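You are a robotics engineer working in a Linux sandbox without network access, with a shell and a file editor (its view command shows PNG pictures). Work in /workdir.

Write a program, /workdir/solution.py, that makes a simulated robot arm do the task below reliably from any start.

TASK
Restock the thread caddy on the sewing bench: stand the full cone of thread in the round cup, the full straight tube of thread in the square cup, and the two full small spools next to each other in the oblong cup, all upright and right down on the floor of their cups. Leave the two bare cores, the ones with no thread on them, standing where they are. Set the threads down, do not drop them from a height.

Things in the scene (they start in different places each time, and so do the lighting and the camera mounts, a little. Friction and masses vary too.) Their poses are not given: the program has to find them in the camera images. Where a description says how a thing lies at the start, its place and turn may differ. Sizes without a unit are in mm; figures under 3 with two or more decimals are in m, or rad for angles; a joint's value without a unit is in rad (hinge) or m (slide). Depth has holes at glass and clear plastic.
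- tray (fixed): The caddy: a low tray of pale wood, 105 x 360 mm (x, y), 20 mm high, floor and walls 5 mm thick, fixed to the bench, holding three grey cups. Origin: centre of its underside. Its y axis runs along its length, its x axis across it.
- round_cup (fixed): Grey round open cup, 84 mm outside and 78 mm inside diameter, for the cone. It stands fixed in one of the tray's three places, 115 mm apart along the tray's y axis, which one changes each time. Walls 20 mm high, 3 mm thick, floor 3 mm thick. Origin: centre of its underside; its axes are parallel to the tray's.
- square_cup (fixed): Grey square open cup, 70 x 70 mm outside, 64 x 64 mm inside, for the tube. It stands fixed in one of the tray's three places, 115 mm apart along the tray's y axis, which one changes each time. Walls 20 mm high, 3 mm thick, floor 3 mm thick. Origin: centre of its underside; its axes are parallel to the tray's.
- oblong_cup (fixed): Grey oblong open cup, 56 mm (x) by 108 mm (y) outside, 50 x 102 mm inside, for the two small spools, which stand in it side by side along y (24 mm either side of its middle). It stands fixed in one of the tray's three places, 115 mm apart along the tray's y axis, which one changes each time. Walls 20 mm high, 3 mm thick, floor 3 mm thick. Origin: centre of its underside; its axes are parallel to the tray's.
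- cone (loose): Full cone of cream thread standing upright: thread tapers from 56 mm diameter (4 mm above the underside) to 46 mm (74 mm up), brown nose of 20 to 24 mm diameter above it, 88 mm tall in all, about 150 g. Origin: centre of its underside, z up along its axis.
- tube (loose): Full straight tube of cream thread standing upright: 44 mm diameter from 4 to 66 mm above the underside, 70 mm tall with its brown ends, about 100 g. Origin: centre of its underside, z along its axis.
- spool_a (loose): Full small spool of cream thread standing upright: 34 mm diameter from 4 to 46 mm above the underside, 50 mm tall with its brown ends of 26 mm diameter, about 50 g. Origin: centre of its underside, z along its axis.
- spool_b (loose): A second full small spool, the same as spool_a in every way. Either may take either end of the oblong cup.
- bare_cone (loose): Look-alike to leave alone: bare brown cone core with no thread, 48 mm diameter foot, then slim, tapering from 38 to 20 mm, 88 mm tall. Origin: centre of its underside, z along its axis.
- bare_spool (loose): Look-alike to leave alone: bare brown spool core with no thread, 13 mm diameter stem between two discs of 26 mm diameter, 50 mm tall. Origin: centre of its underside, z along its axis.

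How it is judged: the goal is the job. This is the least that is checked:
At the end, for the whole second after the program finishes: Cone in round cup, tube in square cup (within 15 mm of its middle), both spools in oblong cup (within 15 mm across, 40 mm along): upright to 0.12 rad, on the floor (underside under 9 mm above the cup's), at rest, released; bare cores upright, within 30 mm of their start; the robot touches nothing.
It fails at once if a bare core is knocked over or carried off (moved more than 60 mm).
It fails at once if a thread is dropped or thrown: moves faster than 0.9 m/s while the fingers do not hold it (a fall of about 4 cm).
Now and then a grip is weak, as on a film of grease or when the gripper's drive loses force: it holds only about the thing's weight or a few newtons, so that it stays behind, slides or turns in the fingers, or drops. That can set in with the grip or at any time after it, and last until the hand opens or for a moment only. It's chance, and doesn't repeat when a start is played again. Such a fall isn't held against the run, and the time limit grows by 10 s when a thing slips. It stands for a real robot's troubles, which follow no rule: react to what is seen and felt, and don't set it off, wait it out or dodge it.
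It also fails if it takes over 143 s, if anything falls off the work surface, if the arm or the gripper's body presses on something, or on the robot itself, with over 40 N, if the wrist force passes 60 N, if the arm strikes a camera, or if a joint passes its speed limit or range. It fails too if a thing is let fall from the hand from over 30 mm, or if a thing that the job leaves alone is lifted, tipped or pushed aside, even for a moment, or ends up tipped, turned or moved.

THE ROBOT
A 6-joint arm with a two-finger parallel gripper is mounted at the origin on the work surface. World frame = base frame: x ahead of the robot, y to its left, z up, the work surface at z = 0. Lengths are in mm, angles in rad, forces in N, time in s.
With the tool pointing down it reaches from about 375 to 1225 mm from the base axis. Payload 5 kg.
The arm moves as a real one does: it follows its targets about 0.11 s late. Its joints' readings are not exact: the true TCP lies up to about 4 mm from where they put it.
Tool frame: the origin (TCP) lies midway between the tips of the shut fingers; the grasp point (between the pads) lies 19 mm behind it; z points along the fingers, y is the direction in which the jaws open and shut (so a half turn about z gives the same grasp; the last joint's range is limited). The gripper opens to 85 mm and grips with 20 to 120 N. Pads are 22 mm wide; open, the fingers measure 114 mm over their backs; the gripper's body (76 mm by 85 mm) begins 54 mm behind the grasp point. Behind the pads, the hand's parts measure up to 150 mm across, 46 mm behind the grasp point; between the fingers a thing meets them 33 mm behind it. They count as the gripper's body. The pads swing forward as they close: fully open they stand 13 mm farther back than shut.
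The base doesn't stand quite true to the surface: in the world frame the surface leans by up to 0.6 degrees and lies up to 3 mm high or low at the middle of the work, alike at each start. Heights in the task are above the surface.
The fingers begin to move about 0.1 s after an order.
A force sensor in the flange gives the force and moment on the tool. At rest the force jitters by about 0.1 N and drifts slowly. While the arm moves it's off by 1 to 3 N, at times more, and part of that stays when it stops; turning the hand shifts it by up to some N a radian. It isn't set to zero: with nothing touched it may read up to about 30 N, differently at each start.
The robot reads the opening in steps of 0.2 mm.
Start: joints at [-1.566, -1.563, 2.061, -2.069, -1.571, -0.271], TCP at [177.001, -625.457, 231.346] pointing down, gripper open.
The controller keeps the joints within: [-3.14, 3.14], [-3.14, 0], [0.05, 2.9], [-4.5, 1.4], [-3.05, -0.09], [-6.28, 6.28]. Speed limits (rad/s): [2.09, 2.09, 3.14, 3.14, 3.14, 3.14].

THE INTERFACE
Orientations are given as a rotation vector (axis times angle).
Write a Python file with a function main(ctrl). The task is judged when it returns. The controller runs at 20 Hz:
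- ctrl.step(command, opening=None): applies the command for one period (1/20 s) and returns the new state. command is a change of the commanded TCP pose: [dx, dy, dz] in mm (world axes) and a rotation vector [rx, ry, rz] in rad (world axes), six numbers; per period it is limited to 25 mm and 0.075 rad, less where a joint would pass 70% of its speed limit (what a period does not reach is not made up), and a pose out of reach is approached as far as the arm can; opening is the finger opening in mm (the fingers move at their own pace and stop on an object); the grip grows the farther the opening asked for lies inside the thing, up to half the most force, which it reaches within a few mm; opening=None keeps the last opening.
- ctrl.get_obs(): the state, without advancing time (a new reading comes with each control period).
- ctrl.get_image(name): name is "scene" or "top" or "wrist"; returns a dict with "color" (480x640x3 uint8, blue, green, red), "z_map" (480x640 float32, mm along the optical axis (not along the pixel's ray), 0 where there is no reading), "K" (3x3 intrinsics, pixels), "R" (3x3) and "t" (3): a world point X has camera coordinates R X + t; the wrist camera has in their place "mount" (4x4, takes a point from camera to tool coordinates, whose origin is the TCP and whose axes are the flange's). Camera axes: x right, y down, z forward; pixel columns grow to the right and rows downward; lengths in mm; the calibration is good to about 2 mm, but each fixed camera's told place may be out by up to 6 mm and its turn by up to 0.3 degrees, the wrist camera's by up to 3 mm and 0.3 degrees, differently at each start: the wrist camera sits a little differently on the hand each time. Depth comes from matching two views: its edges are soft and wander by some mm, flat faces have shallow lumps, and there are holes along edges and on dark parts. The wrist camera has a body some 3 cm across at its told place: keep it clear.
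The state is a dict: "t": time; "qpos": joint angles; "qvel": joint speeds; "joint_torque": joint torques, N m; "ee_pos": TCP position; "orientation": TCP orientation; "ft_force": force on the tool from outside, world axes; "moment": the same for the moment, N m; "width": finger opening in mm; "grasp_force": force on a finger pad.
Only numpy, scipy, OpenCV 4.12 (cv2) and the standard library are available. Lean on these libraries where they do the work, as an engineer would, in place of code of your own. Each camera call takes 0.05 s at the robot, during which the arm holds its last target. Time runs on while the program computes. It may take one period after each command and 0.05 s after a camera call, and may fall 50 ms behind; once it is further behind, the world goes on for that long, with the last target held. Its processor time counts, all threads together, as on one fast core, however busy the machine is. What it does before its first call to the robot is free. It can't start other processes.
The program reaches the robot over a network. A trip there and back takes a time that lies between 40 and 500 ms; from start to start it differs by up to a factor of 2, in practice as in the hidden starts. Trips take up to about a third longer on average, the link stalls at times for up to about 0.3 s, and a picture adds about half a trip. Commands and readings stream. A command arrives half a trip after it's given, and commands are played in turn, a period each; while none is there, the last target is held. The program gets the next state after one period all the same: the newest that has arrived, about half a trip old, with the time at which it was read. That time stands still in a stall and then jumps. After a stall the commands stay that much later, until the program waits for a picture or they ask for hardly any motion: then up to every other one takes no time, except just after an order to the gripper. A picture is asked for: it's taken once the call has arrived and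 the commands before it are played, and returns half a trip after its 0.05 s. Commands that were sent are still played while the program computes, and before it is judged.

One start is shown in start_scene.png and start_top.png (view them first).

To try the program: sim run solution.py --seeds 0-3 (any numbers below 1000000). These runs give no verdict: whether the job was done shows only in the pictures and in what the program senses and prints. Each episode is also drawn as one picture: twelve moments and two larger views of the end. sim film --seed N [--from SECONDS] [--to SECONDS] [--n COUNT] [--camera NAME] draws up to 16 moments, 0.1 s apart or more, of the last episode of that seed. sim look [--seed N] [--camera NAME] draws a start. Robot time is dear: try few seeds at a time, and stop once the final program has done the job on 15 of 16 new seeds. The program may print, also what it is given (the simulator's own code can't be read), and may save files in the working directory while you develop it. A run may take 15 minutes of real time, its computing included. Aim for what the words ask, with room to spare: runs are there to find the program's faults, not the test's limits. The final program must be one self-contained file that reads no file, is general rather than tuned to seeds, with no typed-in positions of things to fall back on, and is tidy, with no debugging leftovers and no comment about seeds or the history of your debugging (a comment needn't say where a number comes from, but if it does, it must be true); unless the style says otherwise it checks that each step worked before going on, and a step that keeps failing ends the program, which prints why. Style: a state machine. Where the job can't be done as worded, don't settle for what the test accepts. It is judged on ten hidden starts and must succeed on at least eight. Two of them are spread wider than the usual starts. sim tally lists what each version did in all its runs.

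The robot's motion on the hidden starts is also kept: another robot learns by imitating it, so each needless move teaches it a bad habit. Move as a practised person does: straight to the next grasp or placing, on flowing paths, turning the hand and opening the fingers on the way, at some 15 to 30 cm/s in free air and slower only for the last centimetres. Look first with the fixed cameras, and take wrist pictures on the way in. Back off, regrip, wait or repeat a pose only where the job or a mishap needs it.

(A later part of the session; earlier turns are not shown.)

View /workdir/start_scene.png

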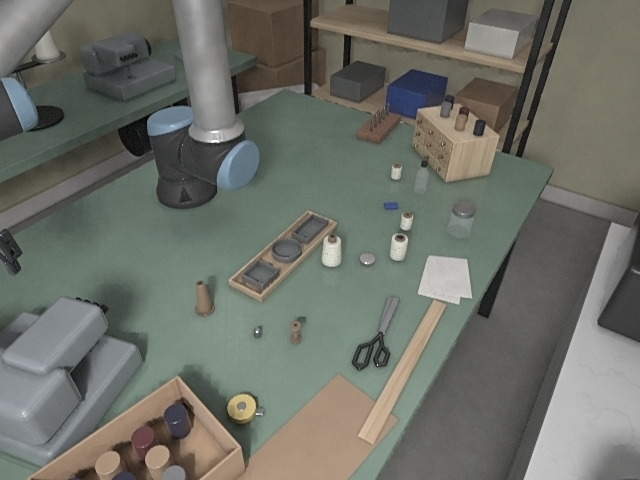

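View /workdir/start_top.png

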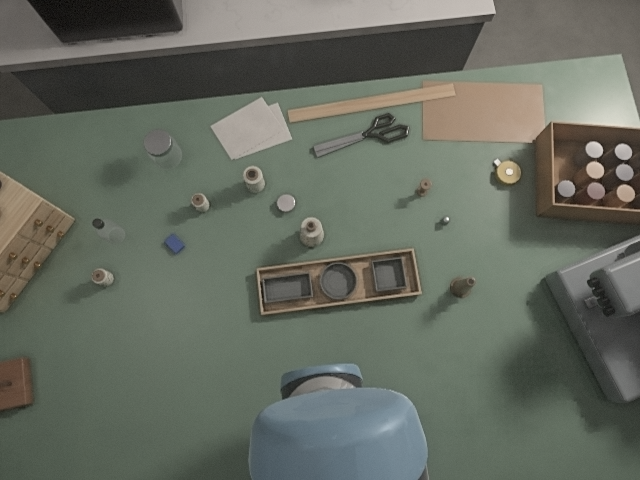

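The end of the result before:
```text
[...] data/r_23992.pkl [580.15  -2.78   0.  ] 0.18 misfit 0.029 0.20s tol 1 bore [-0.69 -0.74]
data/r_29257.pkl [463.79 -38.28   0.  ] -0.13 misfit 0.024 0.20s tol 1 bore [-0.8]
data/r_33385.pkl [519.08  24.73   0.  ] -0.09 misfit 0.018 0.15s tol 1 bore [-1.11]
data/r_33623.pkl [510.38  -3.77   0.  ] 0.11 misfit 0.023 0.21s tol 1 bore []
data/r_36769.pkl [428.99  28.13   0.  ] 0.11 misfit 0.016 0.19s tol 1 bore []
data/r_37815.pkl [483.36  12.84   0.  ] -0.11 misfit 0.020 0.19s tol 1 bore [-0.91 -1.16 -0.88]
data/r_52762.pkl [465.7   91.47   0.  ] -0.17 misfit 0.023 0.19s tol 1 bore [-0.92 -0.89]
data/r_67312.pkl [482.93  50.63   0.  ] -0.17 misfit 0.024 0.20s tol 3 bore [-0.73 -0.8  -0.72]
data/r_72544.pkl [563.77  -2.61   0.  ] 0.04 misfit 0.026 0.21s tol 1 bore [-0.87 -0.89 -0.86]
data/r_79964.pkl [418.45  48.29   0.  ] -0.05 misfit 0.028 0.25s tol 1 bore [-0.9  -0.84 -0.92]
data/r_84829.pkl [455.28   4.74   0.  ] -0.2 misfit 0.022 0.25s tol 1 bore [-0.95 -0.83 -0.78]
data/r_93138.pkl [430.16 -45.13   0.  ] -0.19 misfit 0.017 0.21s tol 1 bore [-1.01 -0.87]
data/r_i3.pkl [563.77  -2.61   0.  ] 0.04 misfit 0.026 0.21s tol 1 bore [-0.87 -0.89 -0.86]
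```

```bash
cd /workdir; cat > mont.py <<'E'
import sys,glob,cv2,numpy as np,os
t=[]
for s in sys.argv[1:]:
    a=cv2.imread(max(glob.glob(f'pics/film_*_{s}.png'),key=os.path.getmtime))
    first=cv2.resize(a[:225,:300],(600,450),interpolation=cv2.INTER_CUBIC);last=cv2.resize(a[450:675,900:],(600,450),interpolation=cv2.INTER_CUBIC)
    r=np.hstack([first,last,a[675:]]);cv2.putText(r,s,(1210,440),0,1.2,(0,0,255),2);t.append(r)
cv2.imwrite('m.png',cv2.resize(np.vstack(t),None,fx=.82,fy=.82,interpolation=cv2.INTER_AREA))
E
sim run solution.py --seeds 100-103 | grep -v drawn; python3 mont.py 100 101 102 103
```

View /workdir/m.png

```text
seed 100: ran (30.59 s, 0.16 s of it while the program computed)
  peaks (forces smoothed over 0.04 s; joint_speed as a share of its limit): {'wrist_N': 19.27, 'joint_speed': 0.25}
  printed:
    The caddy is restocked.
seed 101: ran (32.09 s, 0.15 s of it while the program computed)
  peaks (forces smoothed over 0.04 s; joint_speed as a share of its limit): {'wrist_N': 16.42, 'joint_speed': 0.31}
  printed:
    The caddy is restocked.
seed 102: ran (30.79 s, 0.12 s of it while the program computed)
  peaks (forces smoothed over 0.04 s; joint_speed as a share of its limit): {'wrist_N': 17.43, 'joint_speed': 0.28}
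  printed:
    The caddy is restocked.
seed 103: ran (32.47 s, 0.18 s of it while the program computed)
  peaks (forces smoothed over 0.04 s; joint_speed as a share of its limit): {'wrist_N': 14.03, 'joint_speed': 0.26}
  printed:
    The caddy is restocked.
4 run
```

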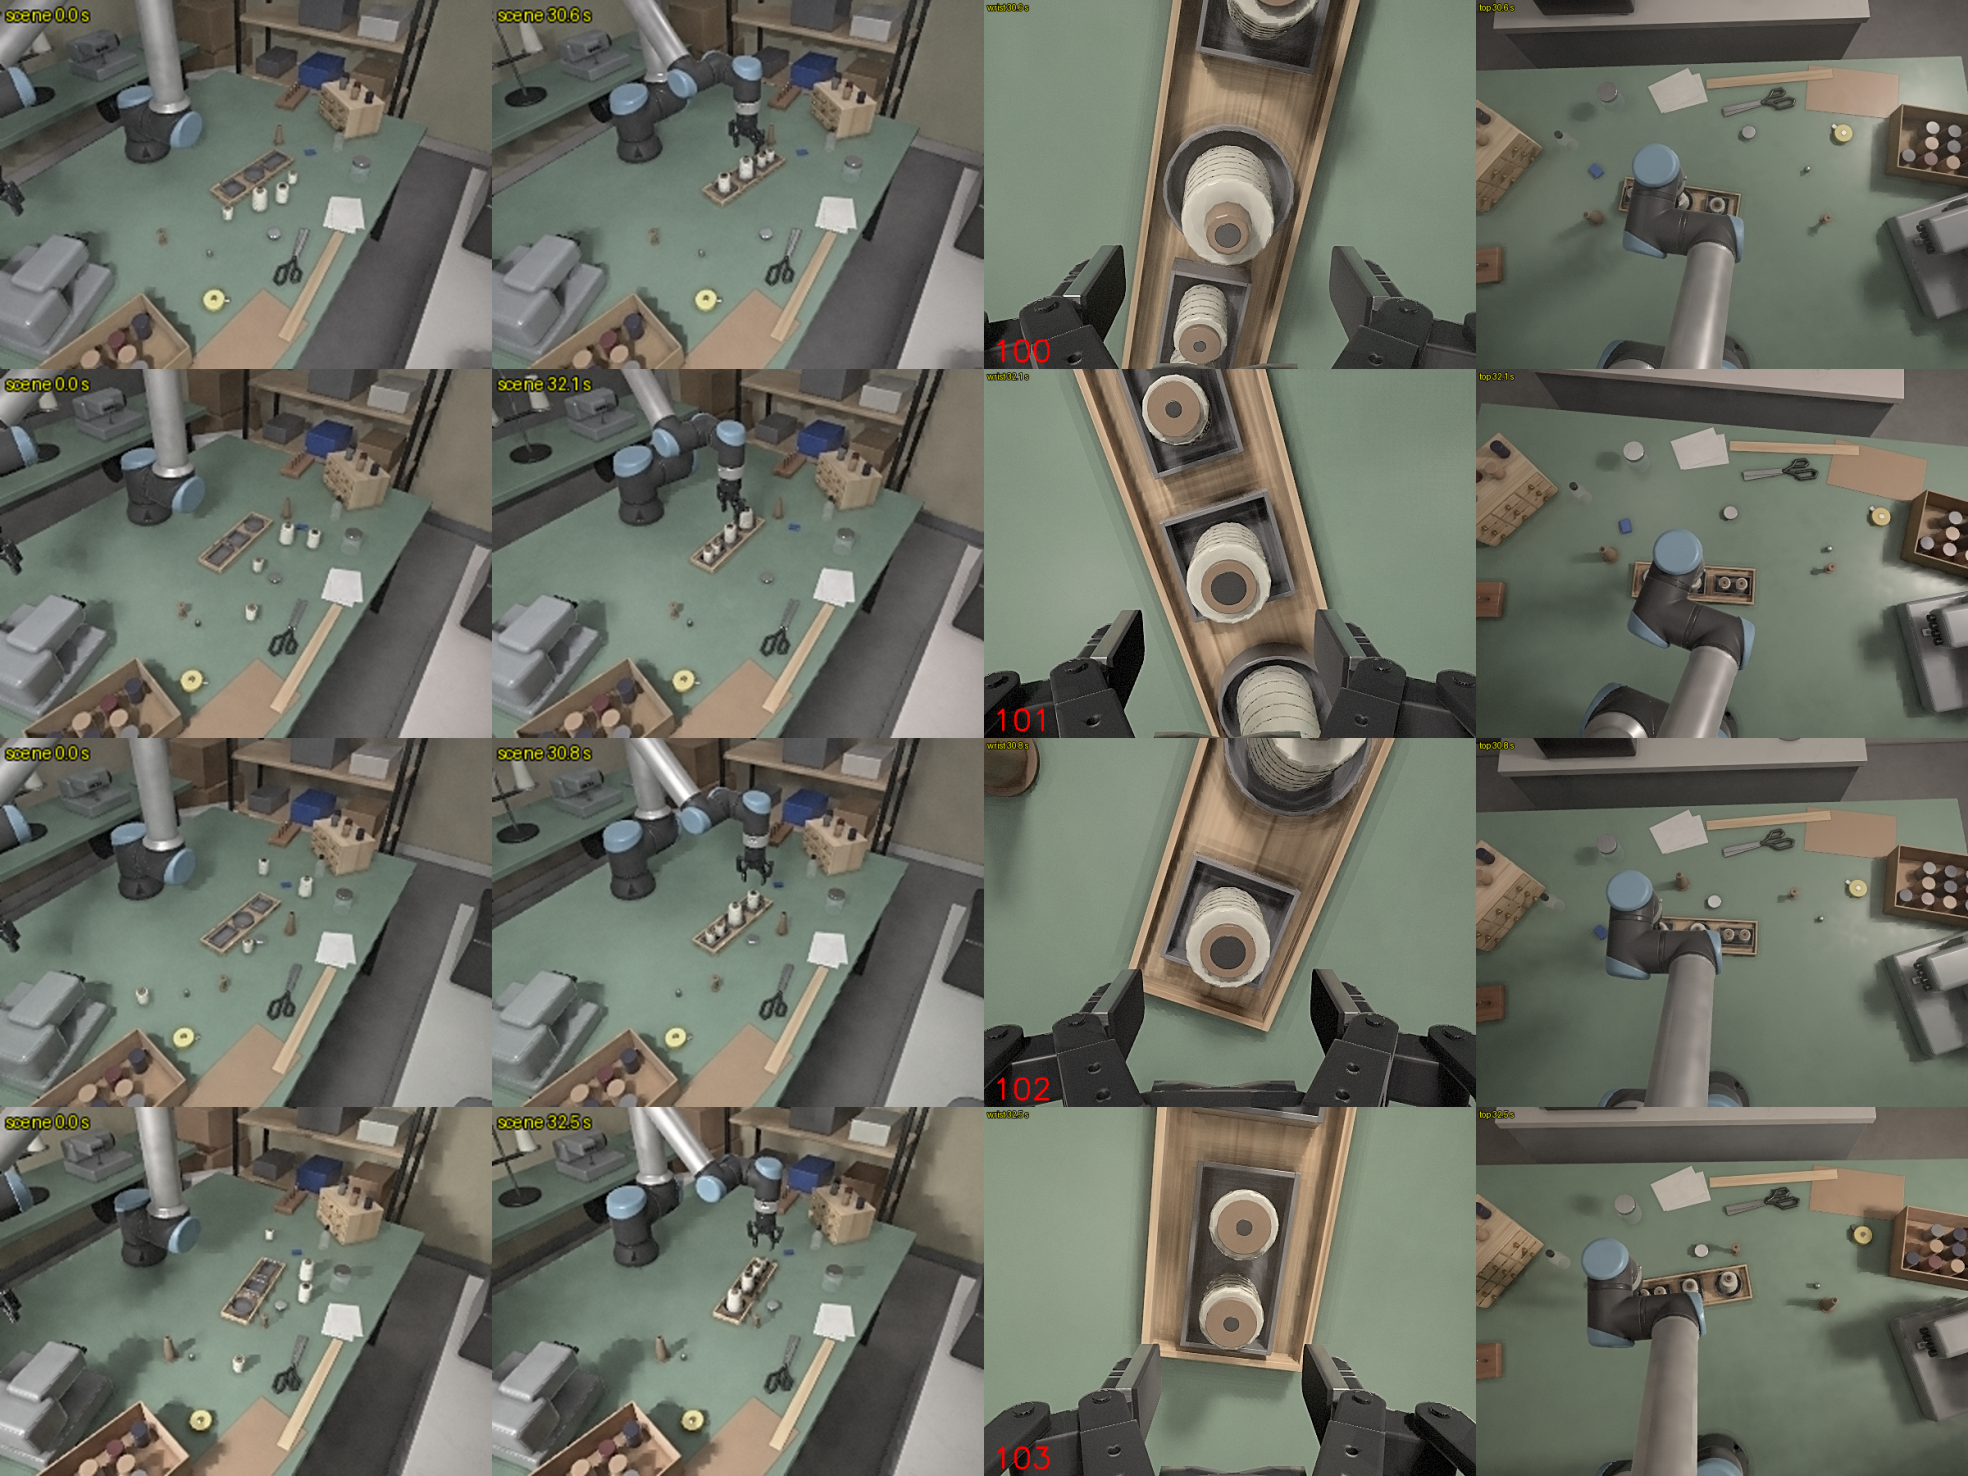

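```bash
cd /workdir; sim run solution.py --seeds 104-109 | grep -v -e drawn -e printed; python3 mont.py 104 105 106 107 108 109
```

View /workdir/m.png

```text
seed 104: ran (44.23 s, 0.23 s of it while the program computed)
  peaks (forces smoothed over 0.04 s; joint_speed as a share of its limit): {'wrist_N': 17.24, 'joint_speed': 0.28}
    21.6 s: the tube is only weakly gripped
    26.2 s: the tube is only weakly gripped
    28.4 s: the tube was not felt to touch down, as happens with a weak grip
    The caddy is restocked.
seed 105: ran (33.01 s, 0.2 s of it while the program computed)
  peaks (forces smoothed over 0.04 s; joint_speed as a share of its limit): {'wrist_N': 18.37, 'joint_speed': 0.29}
    7.1 s: the spool is shifting in the fingers
    The caddy is restocked.
seed 106: ran (36.7 s, 0.19 s of it while the program computed)
  peaks (forces smoothed over 0.04 s; joint_speed as a share of its limit): {'wrist_N': 17.3, 'joint_speed': 0.26}
    27.1 s: the tube is only weakly gripped
    29.2 s: the tube was not felt to touch down, as happens with a weak grip
    The caddy is restocked.
seed 107: ran (32.96 s, 0.21 s of it while the program computed)
  peaks (forces smoothed over 0.04 s; joint_speed as a share of its limit): {'wrist_N': 18.19, 'joint_speed': 0.27}
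    23.6 s: the spool was not felt to touch down, as happens with a weak grip
    The caddy is restocked.
seed 108: ran (35.35 s, 0.12 s of it while the program computed)
  peaks (forces smoothed over 0.04 s; joint_speed as a share of its limit): {'wrist_N': 16.6, 'joint_speed': 0.28}
    19.1 s: the tube is only weakly gripped
    21.0 s: the tube was not felt to touch down, as happens with a weak grip
    The caddy is restocked.
seed 109: ran (32.02 s, 0.19 s of it while the program computed)
  peaks (forces smoothed over 0.04 s; joint_speed as a share of its limit): {'wrist_N': 15.62, 'joint_speed': 0.28}
    The caddy is restocked.
6 run
```

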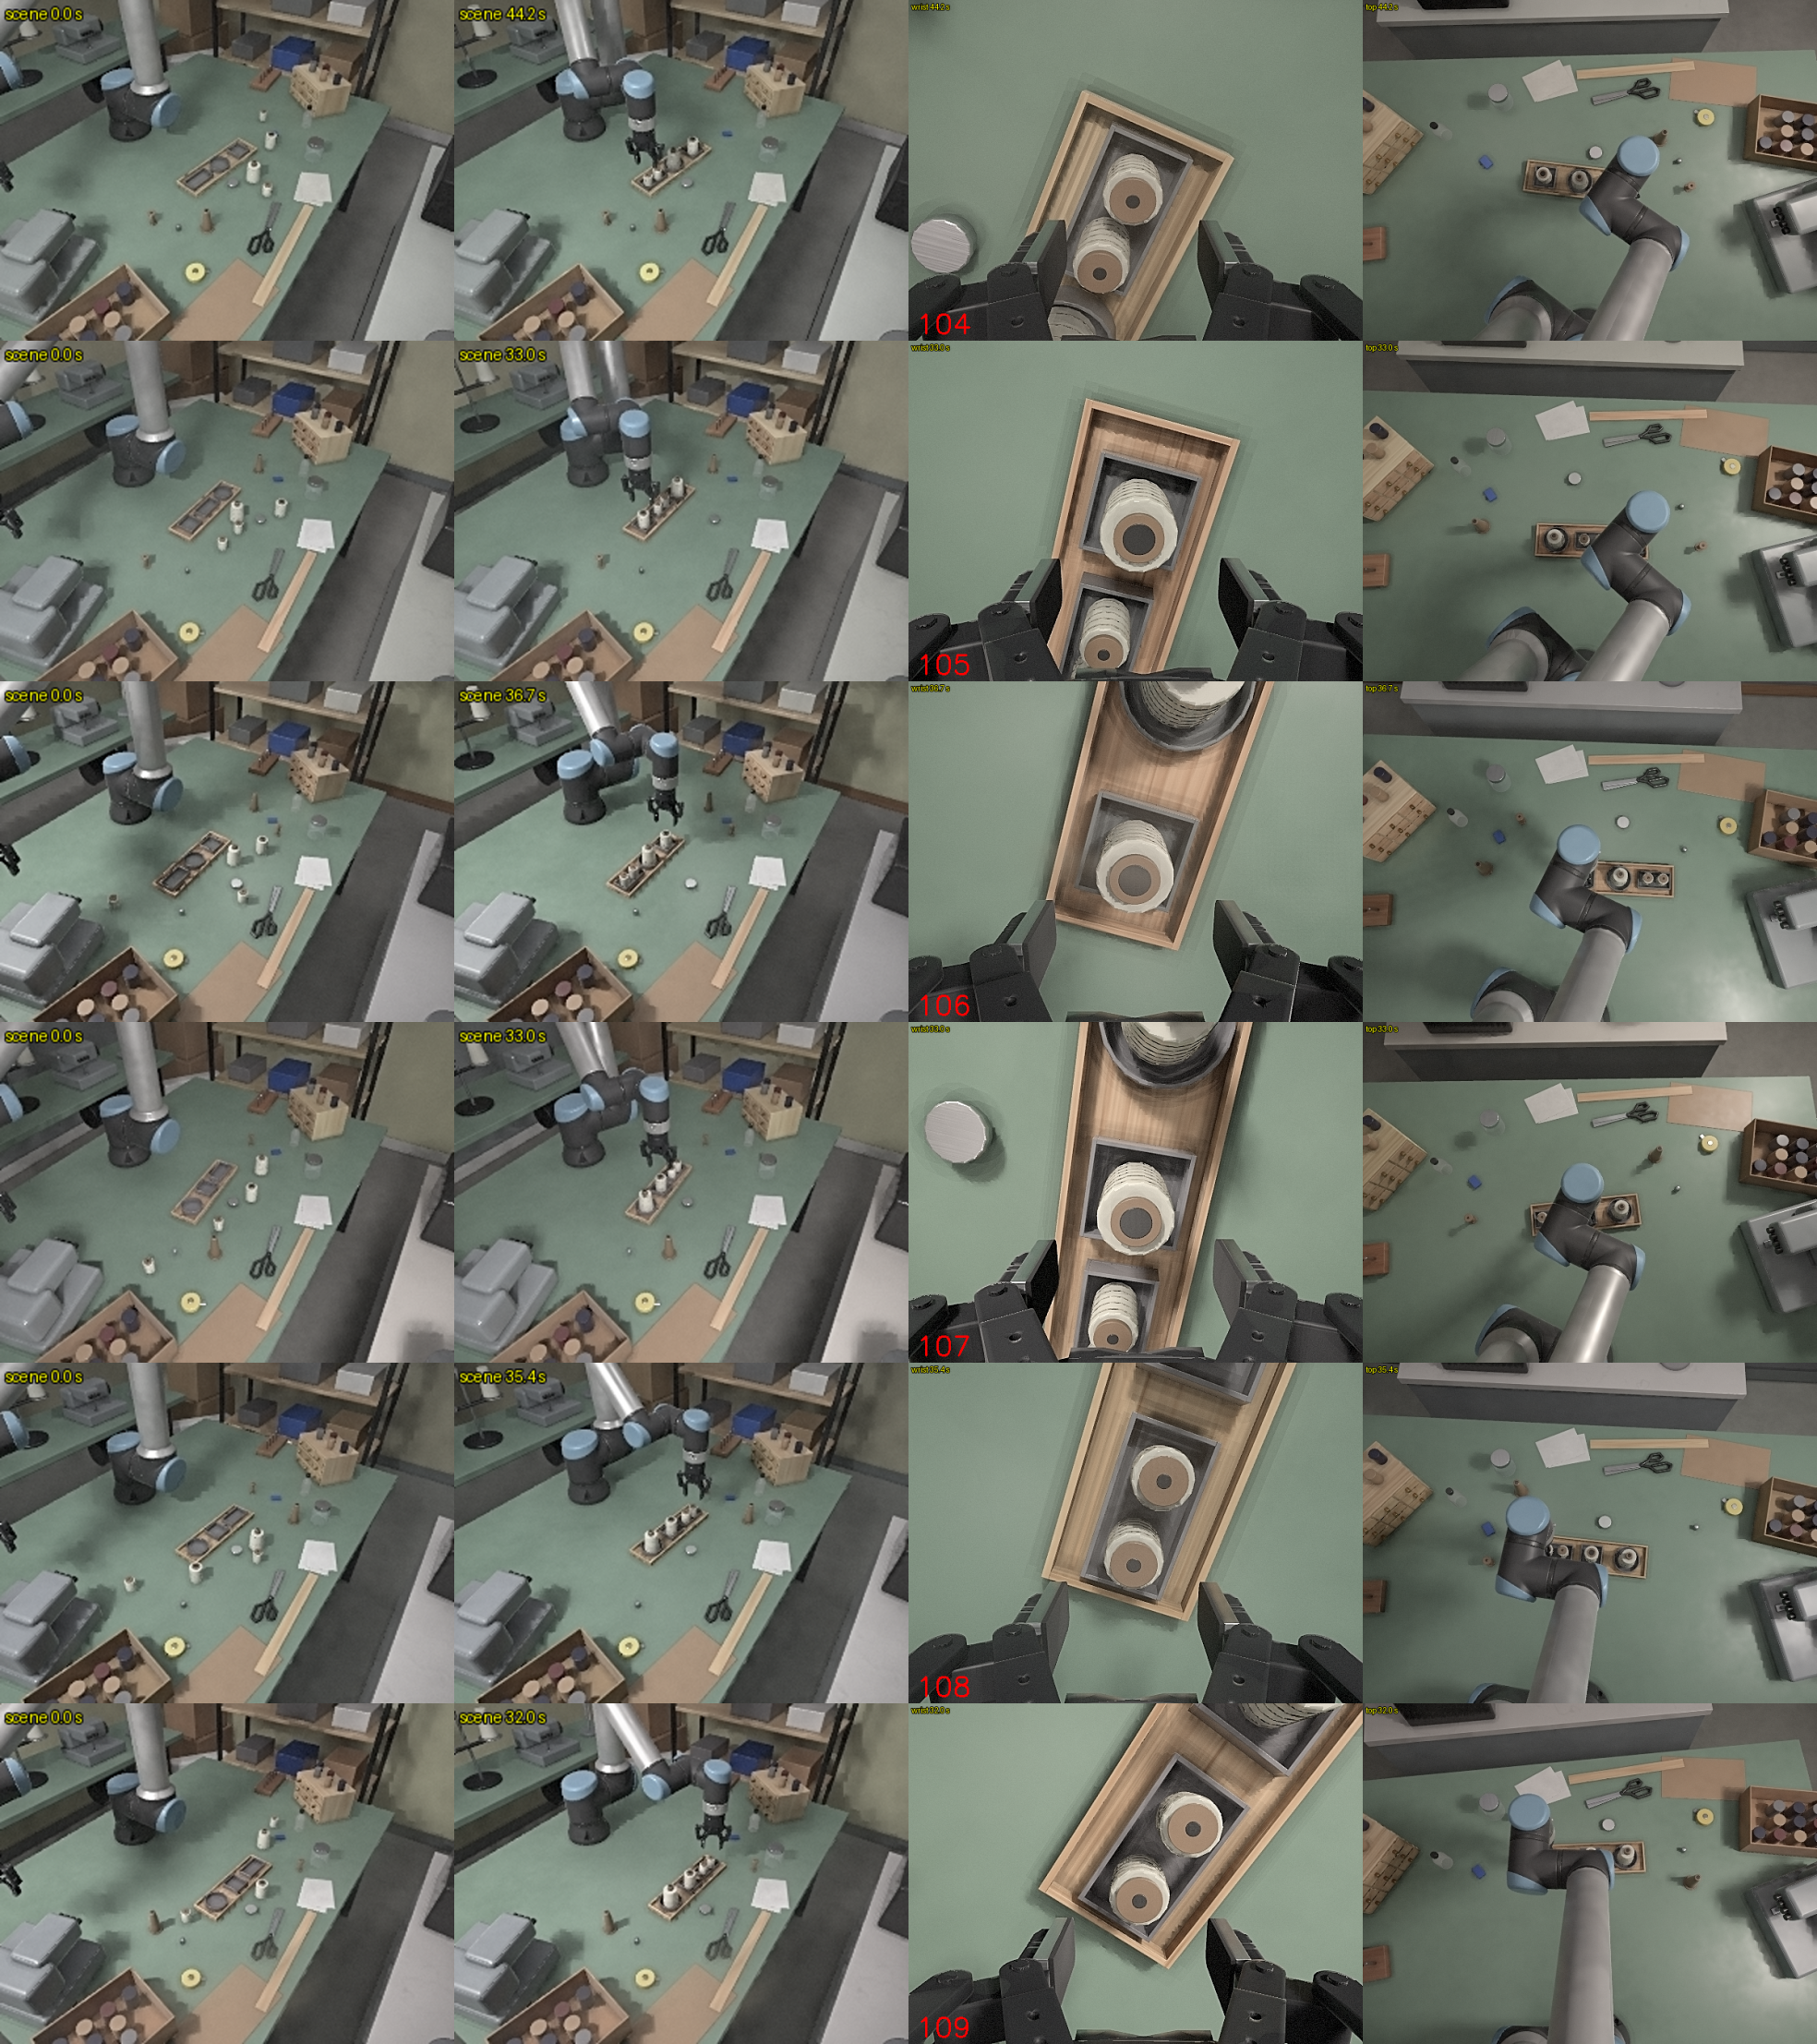

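```bash
cd /workdir; sim run solution.py --seeds 110-115 | grep -v -e drawn -e printed; python3 mont.py 110 111 112 113 114 115
```

View /workdir/m.png

```text
seed 110: ran (33.43 s, 0.23 s of it while the program computed)
  peaks (forces smoothed over 0.04 s; joint_speed as a share of its limit): {'wrist_N': 19.44, 'joint_speed': 0.37}
    The caddy is restocked.
seed 111: ran (37.73 s, 0.15 s of it while the program computed)
  peaks (forces smoothed over 0.04 s; joint_speed as a share of its limit): {'wrist_N': 18.94, 'joint_speed': 0.27}
    The caddy is restocked.
seed 112: ran (31.53 s, 0.22 s of it while the program computed)
  peaks (forces smoothed over 0.04 s; joint_speed as a share of its limit): {'wrist_N': 15.41, 'joint_speed': 0.28}
    The caddy is restocked.
seed 113: ran (36.04 s, 0.2 s of it while the program computed)
  peaks (forces smoothed over 0.04 s; joint_speed as a share of its limit): {'wrist_N': 18.29, 'joint_speed': 0.29}
    The caddy is restocked.
seed 114: ran (32.39 s, 0.11 s of it while the program computed)
  peaks (forces smoothed over 0.04 s; joint_speed as a share of its limit): {'wrist_N': 21.43, 'joint_speed': 0.3}
    The caddy is restocked.
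seed 115: ran (31.62 s, 0.17 s of it while the program computed)
  peaks (forces smoothed over 0.04 s; joint_speed as a share of its limit): {'wrist_N': 18.45, 'joint_speed': 0.3}
    The caddy is restocked.
6 run
```

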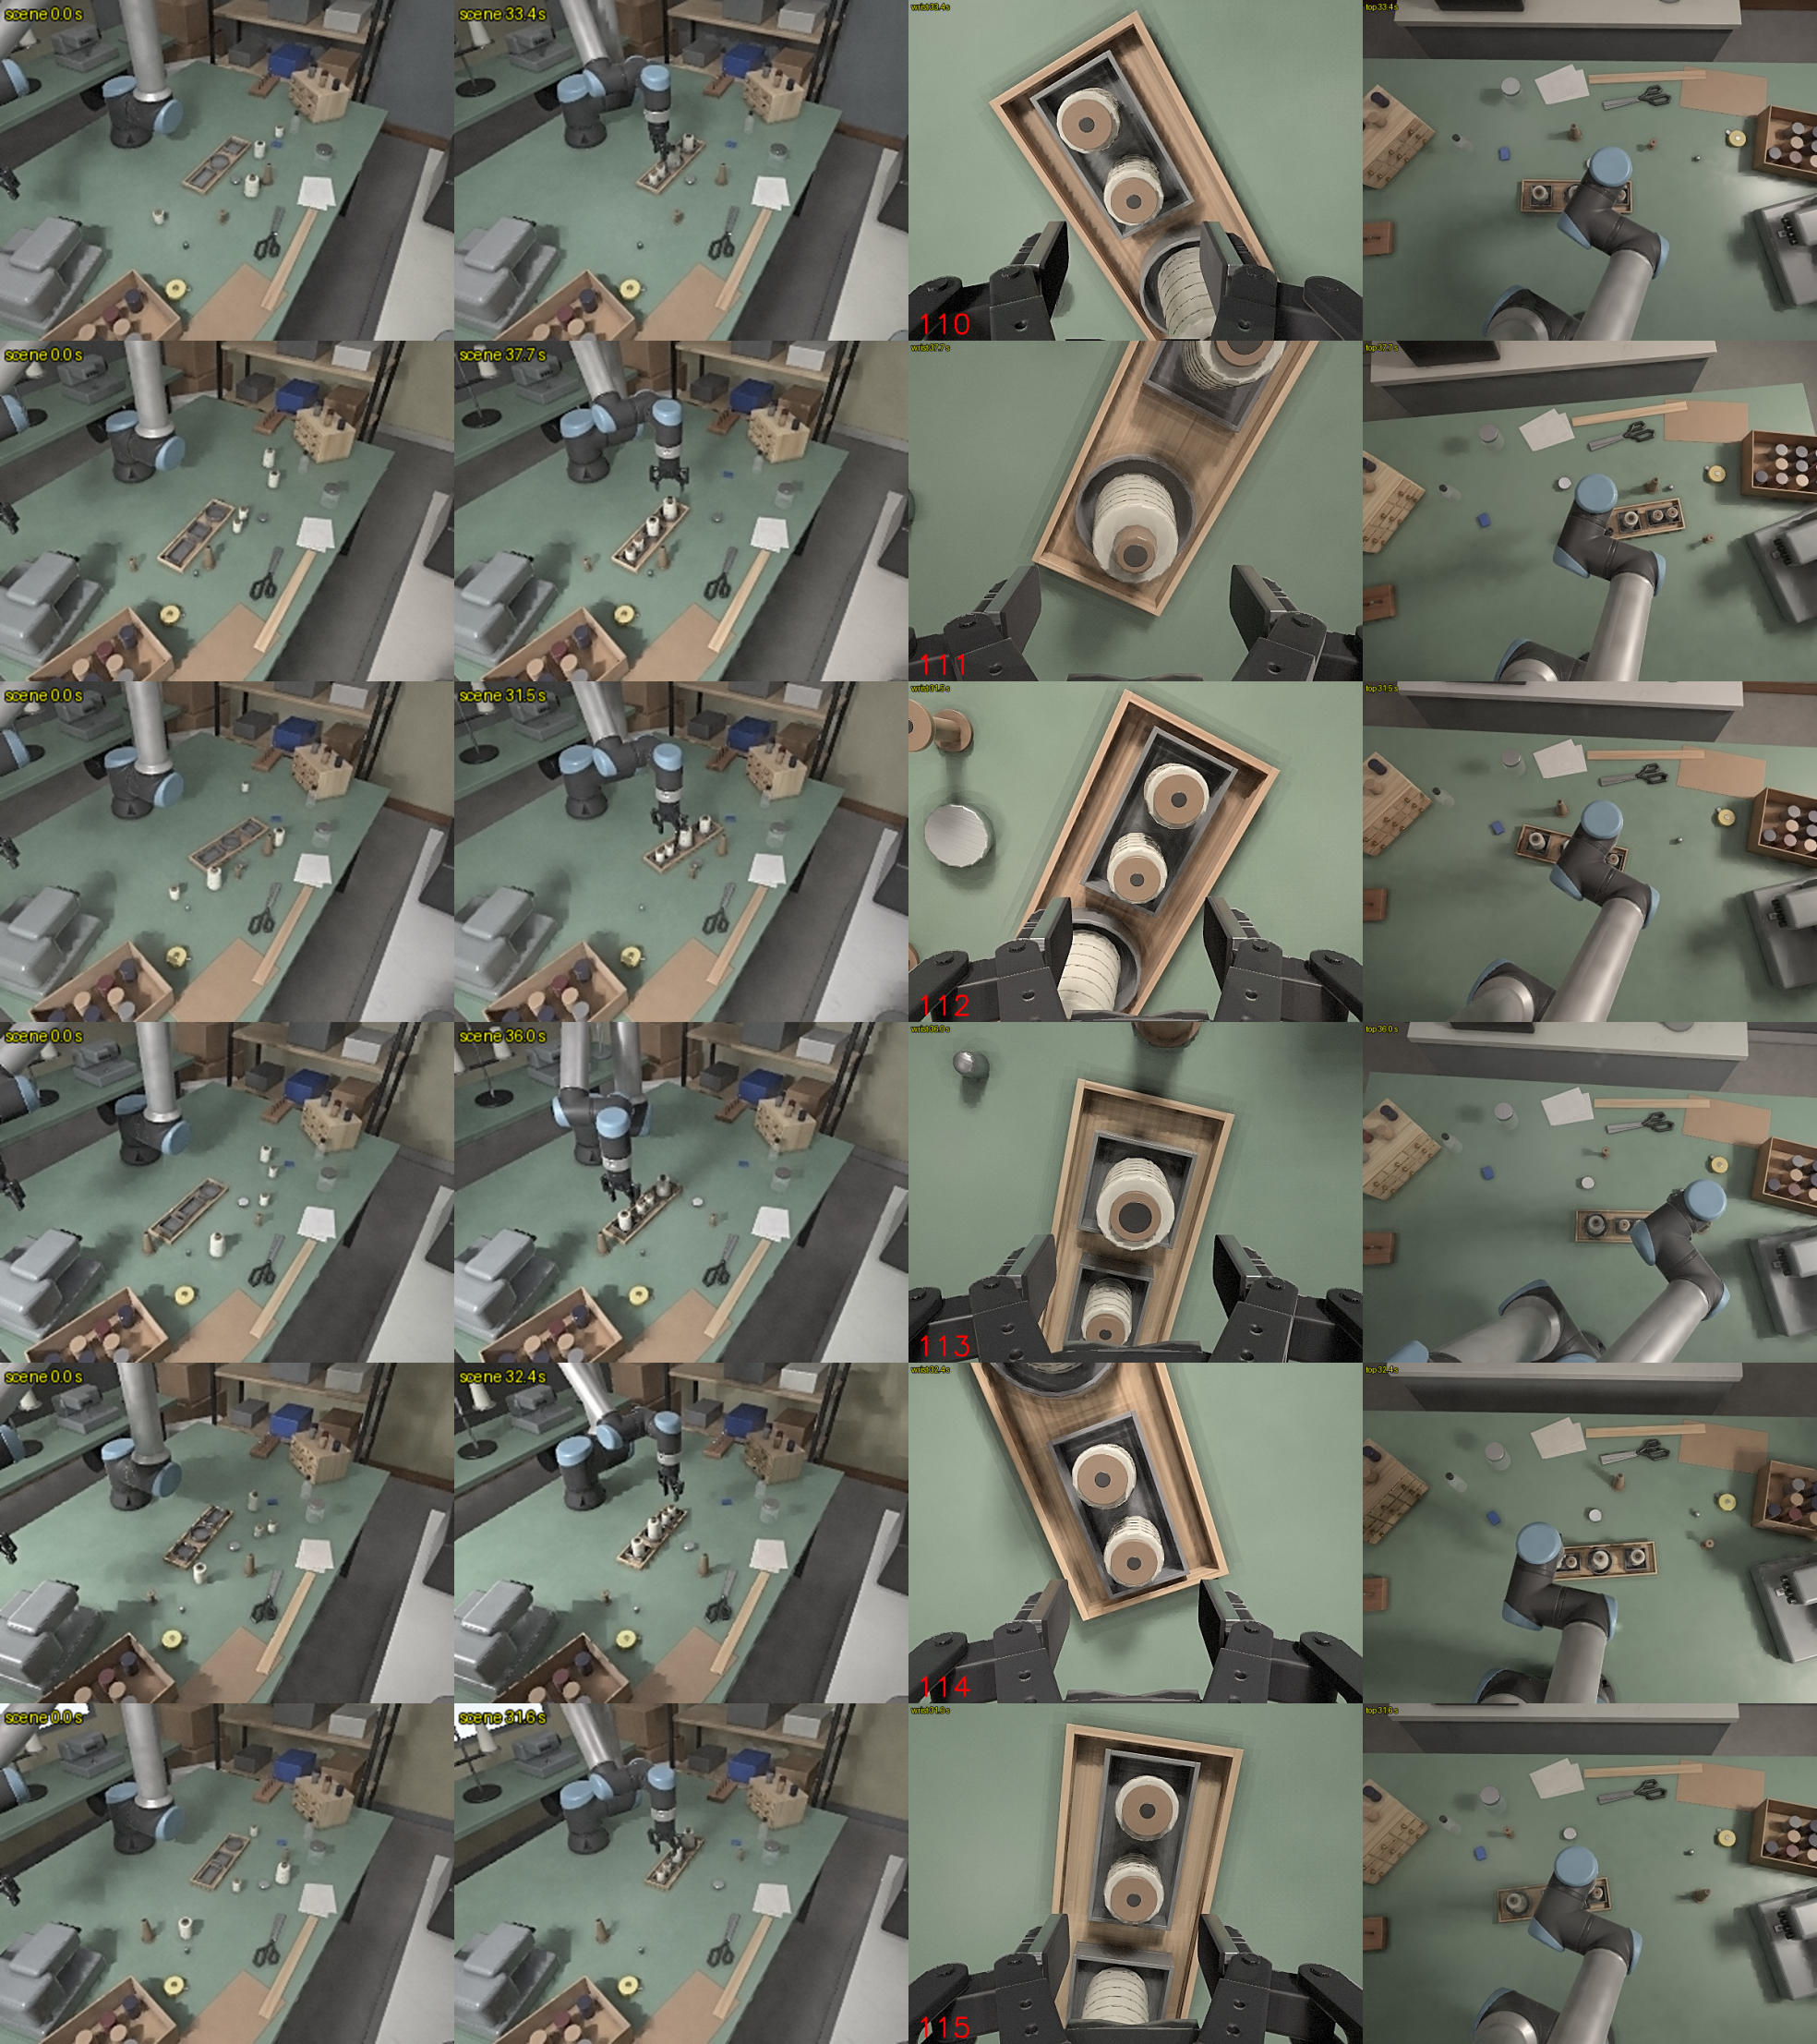

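```bash
cd /workdir && sim tally 2>&1 | tail -n 80; echo ---; python3 -m py_compile solution.py && echo compiles; wc -l solution.py; grep -nE "^(import|from) |open\(|seed|np\.(load|save)|imwrite|imread" solution.py
```

```text
version 1, grab.py: 8 runs, on seeds 0-7; peak wrist force 0 N, highest fall 0 mm, largest shift of a thing to be left alone 0 mm
version 2, explore.py: 1 runs, on seeds 0; peak wrist force 30 N, highest fall 0 mm, largest shift of a thing to be left alone 0 mm
version 3, explore2.py: 1 runs, on seeds 0; peak wrist force 62 N, highest fall 0 mm, largest shift of a thing to be left alone 0 mm
version 4, dev.py: 2 runs, on seeds 0-1; peak wrist force 17 N, highest fall 0 mm, largest shift of a thing to be left alone 0 mm
version 5, dev.py: 6 runs, on seeds 2-7; peak wrist force 19 N, highest fall 0 mm, largest shift of a thing to be left alone 0 mm
version 6, dev.py: 1 runs, on seeds 3; peak wrist force 15 N, highest fall 49 mm, largest shift of a thing to be left alone 0 mm
version 7, dev.py: 3 runs, on seeds 8-10; peak wrist force 17 N, highest fall 35 mm, largest shift of a thing to be left alone 0 mm
version 8, dev.py: 2 runs, on seeds 8-9; peak wrist force 19 N, highest fall 29 mm, largest shift of a thing to be left alone 0 mm
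version 9, dev.py: 3 runs, on seeds 9,11-12; peak wrist force 67 N, highest fall 60 mm, largest shift of a thing to be left alone 0 mm
version 10, dev.py: 2 runs, on seeds 11-12; peak wrist force 53 N, highest fall 67 mm, largest shift of a thing to be left alone 0 mm
version 11, dev.py: 1 runs, on seeds 13; peak wrist force 18 N, highest fall 0 mm, largest shift of a thing to be left alone 0 mm
version 12, solution.py as it stands: 16 runs, on seeds 100-115; peak wrist force 21 N, highest fall 0 mm, largest shift of a thing to be left alone 0 mm
---
compiles
1361 solution.py
9:from collections import Counter, deque, namedtuple
10:from dataclasses import dataclass, field, replace
11:from enum import Enum
12:from functools import cached_property
13:from itertools import chain, islice, permutations
15:import cv2
16:import numpy as np
17:from scipy import ndimage
18:from scipy.optimize import least_squares, minimize
19:from scipy.spatial.distance import cdist
20:from scipy.spatial.transform import Rotation
```

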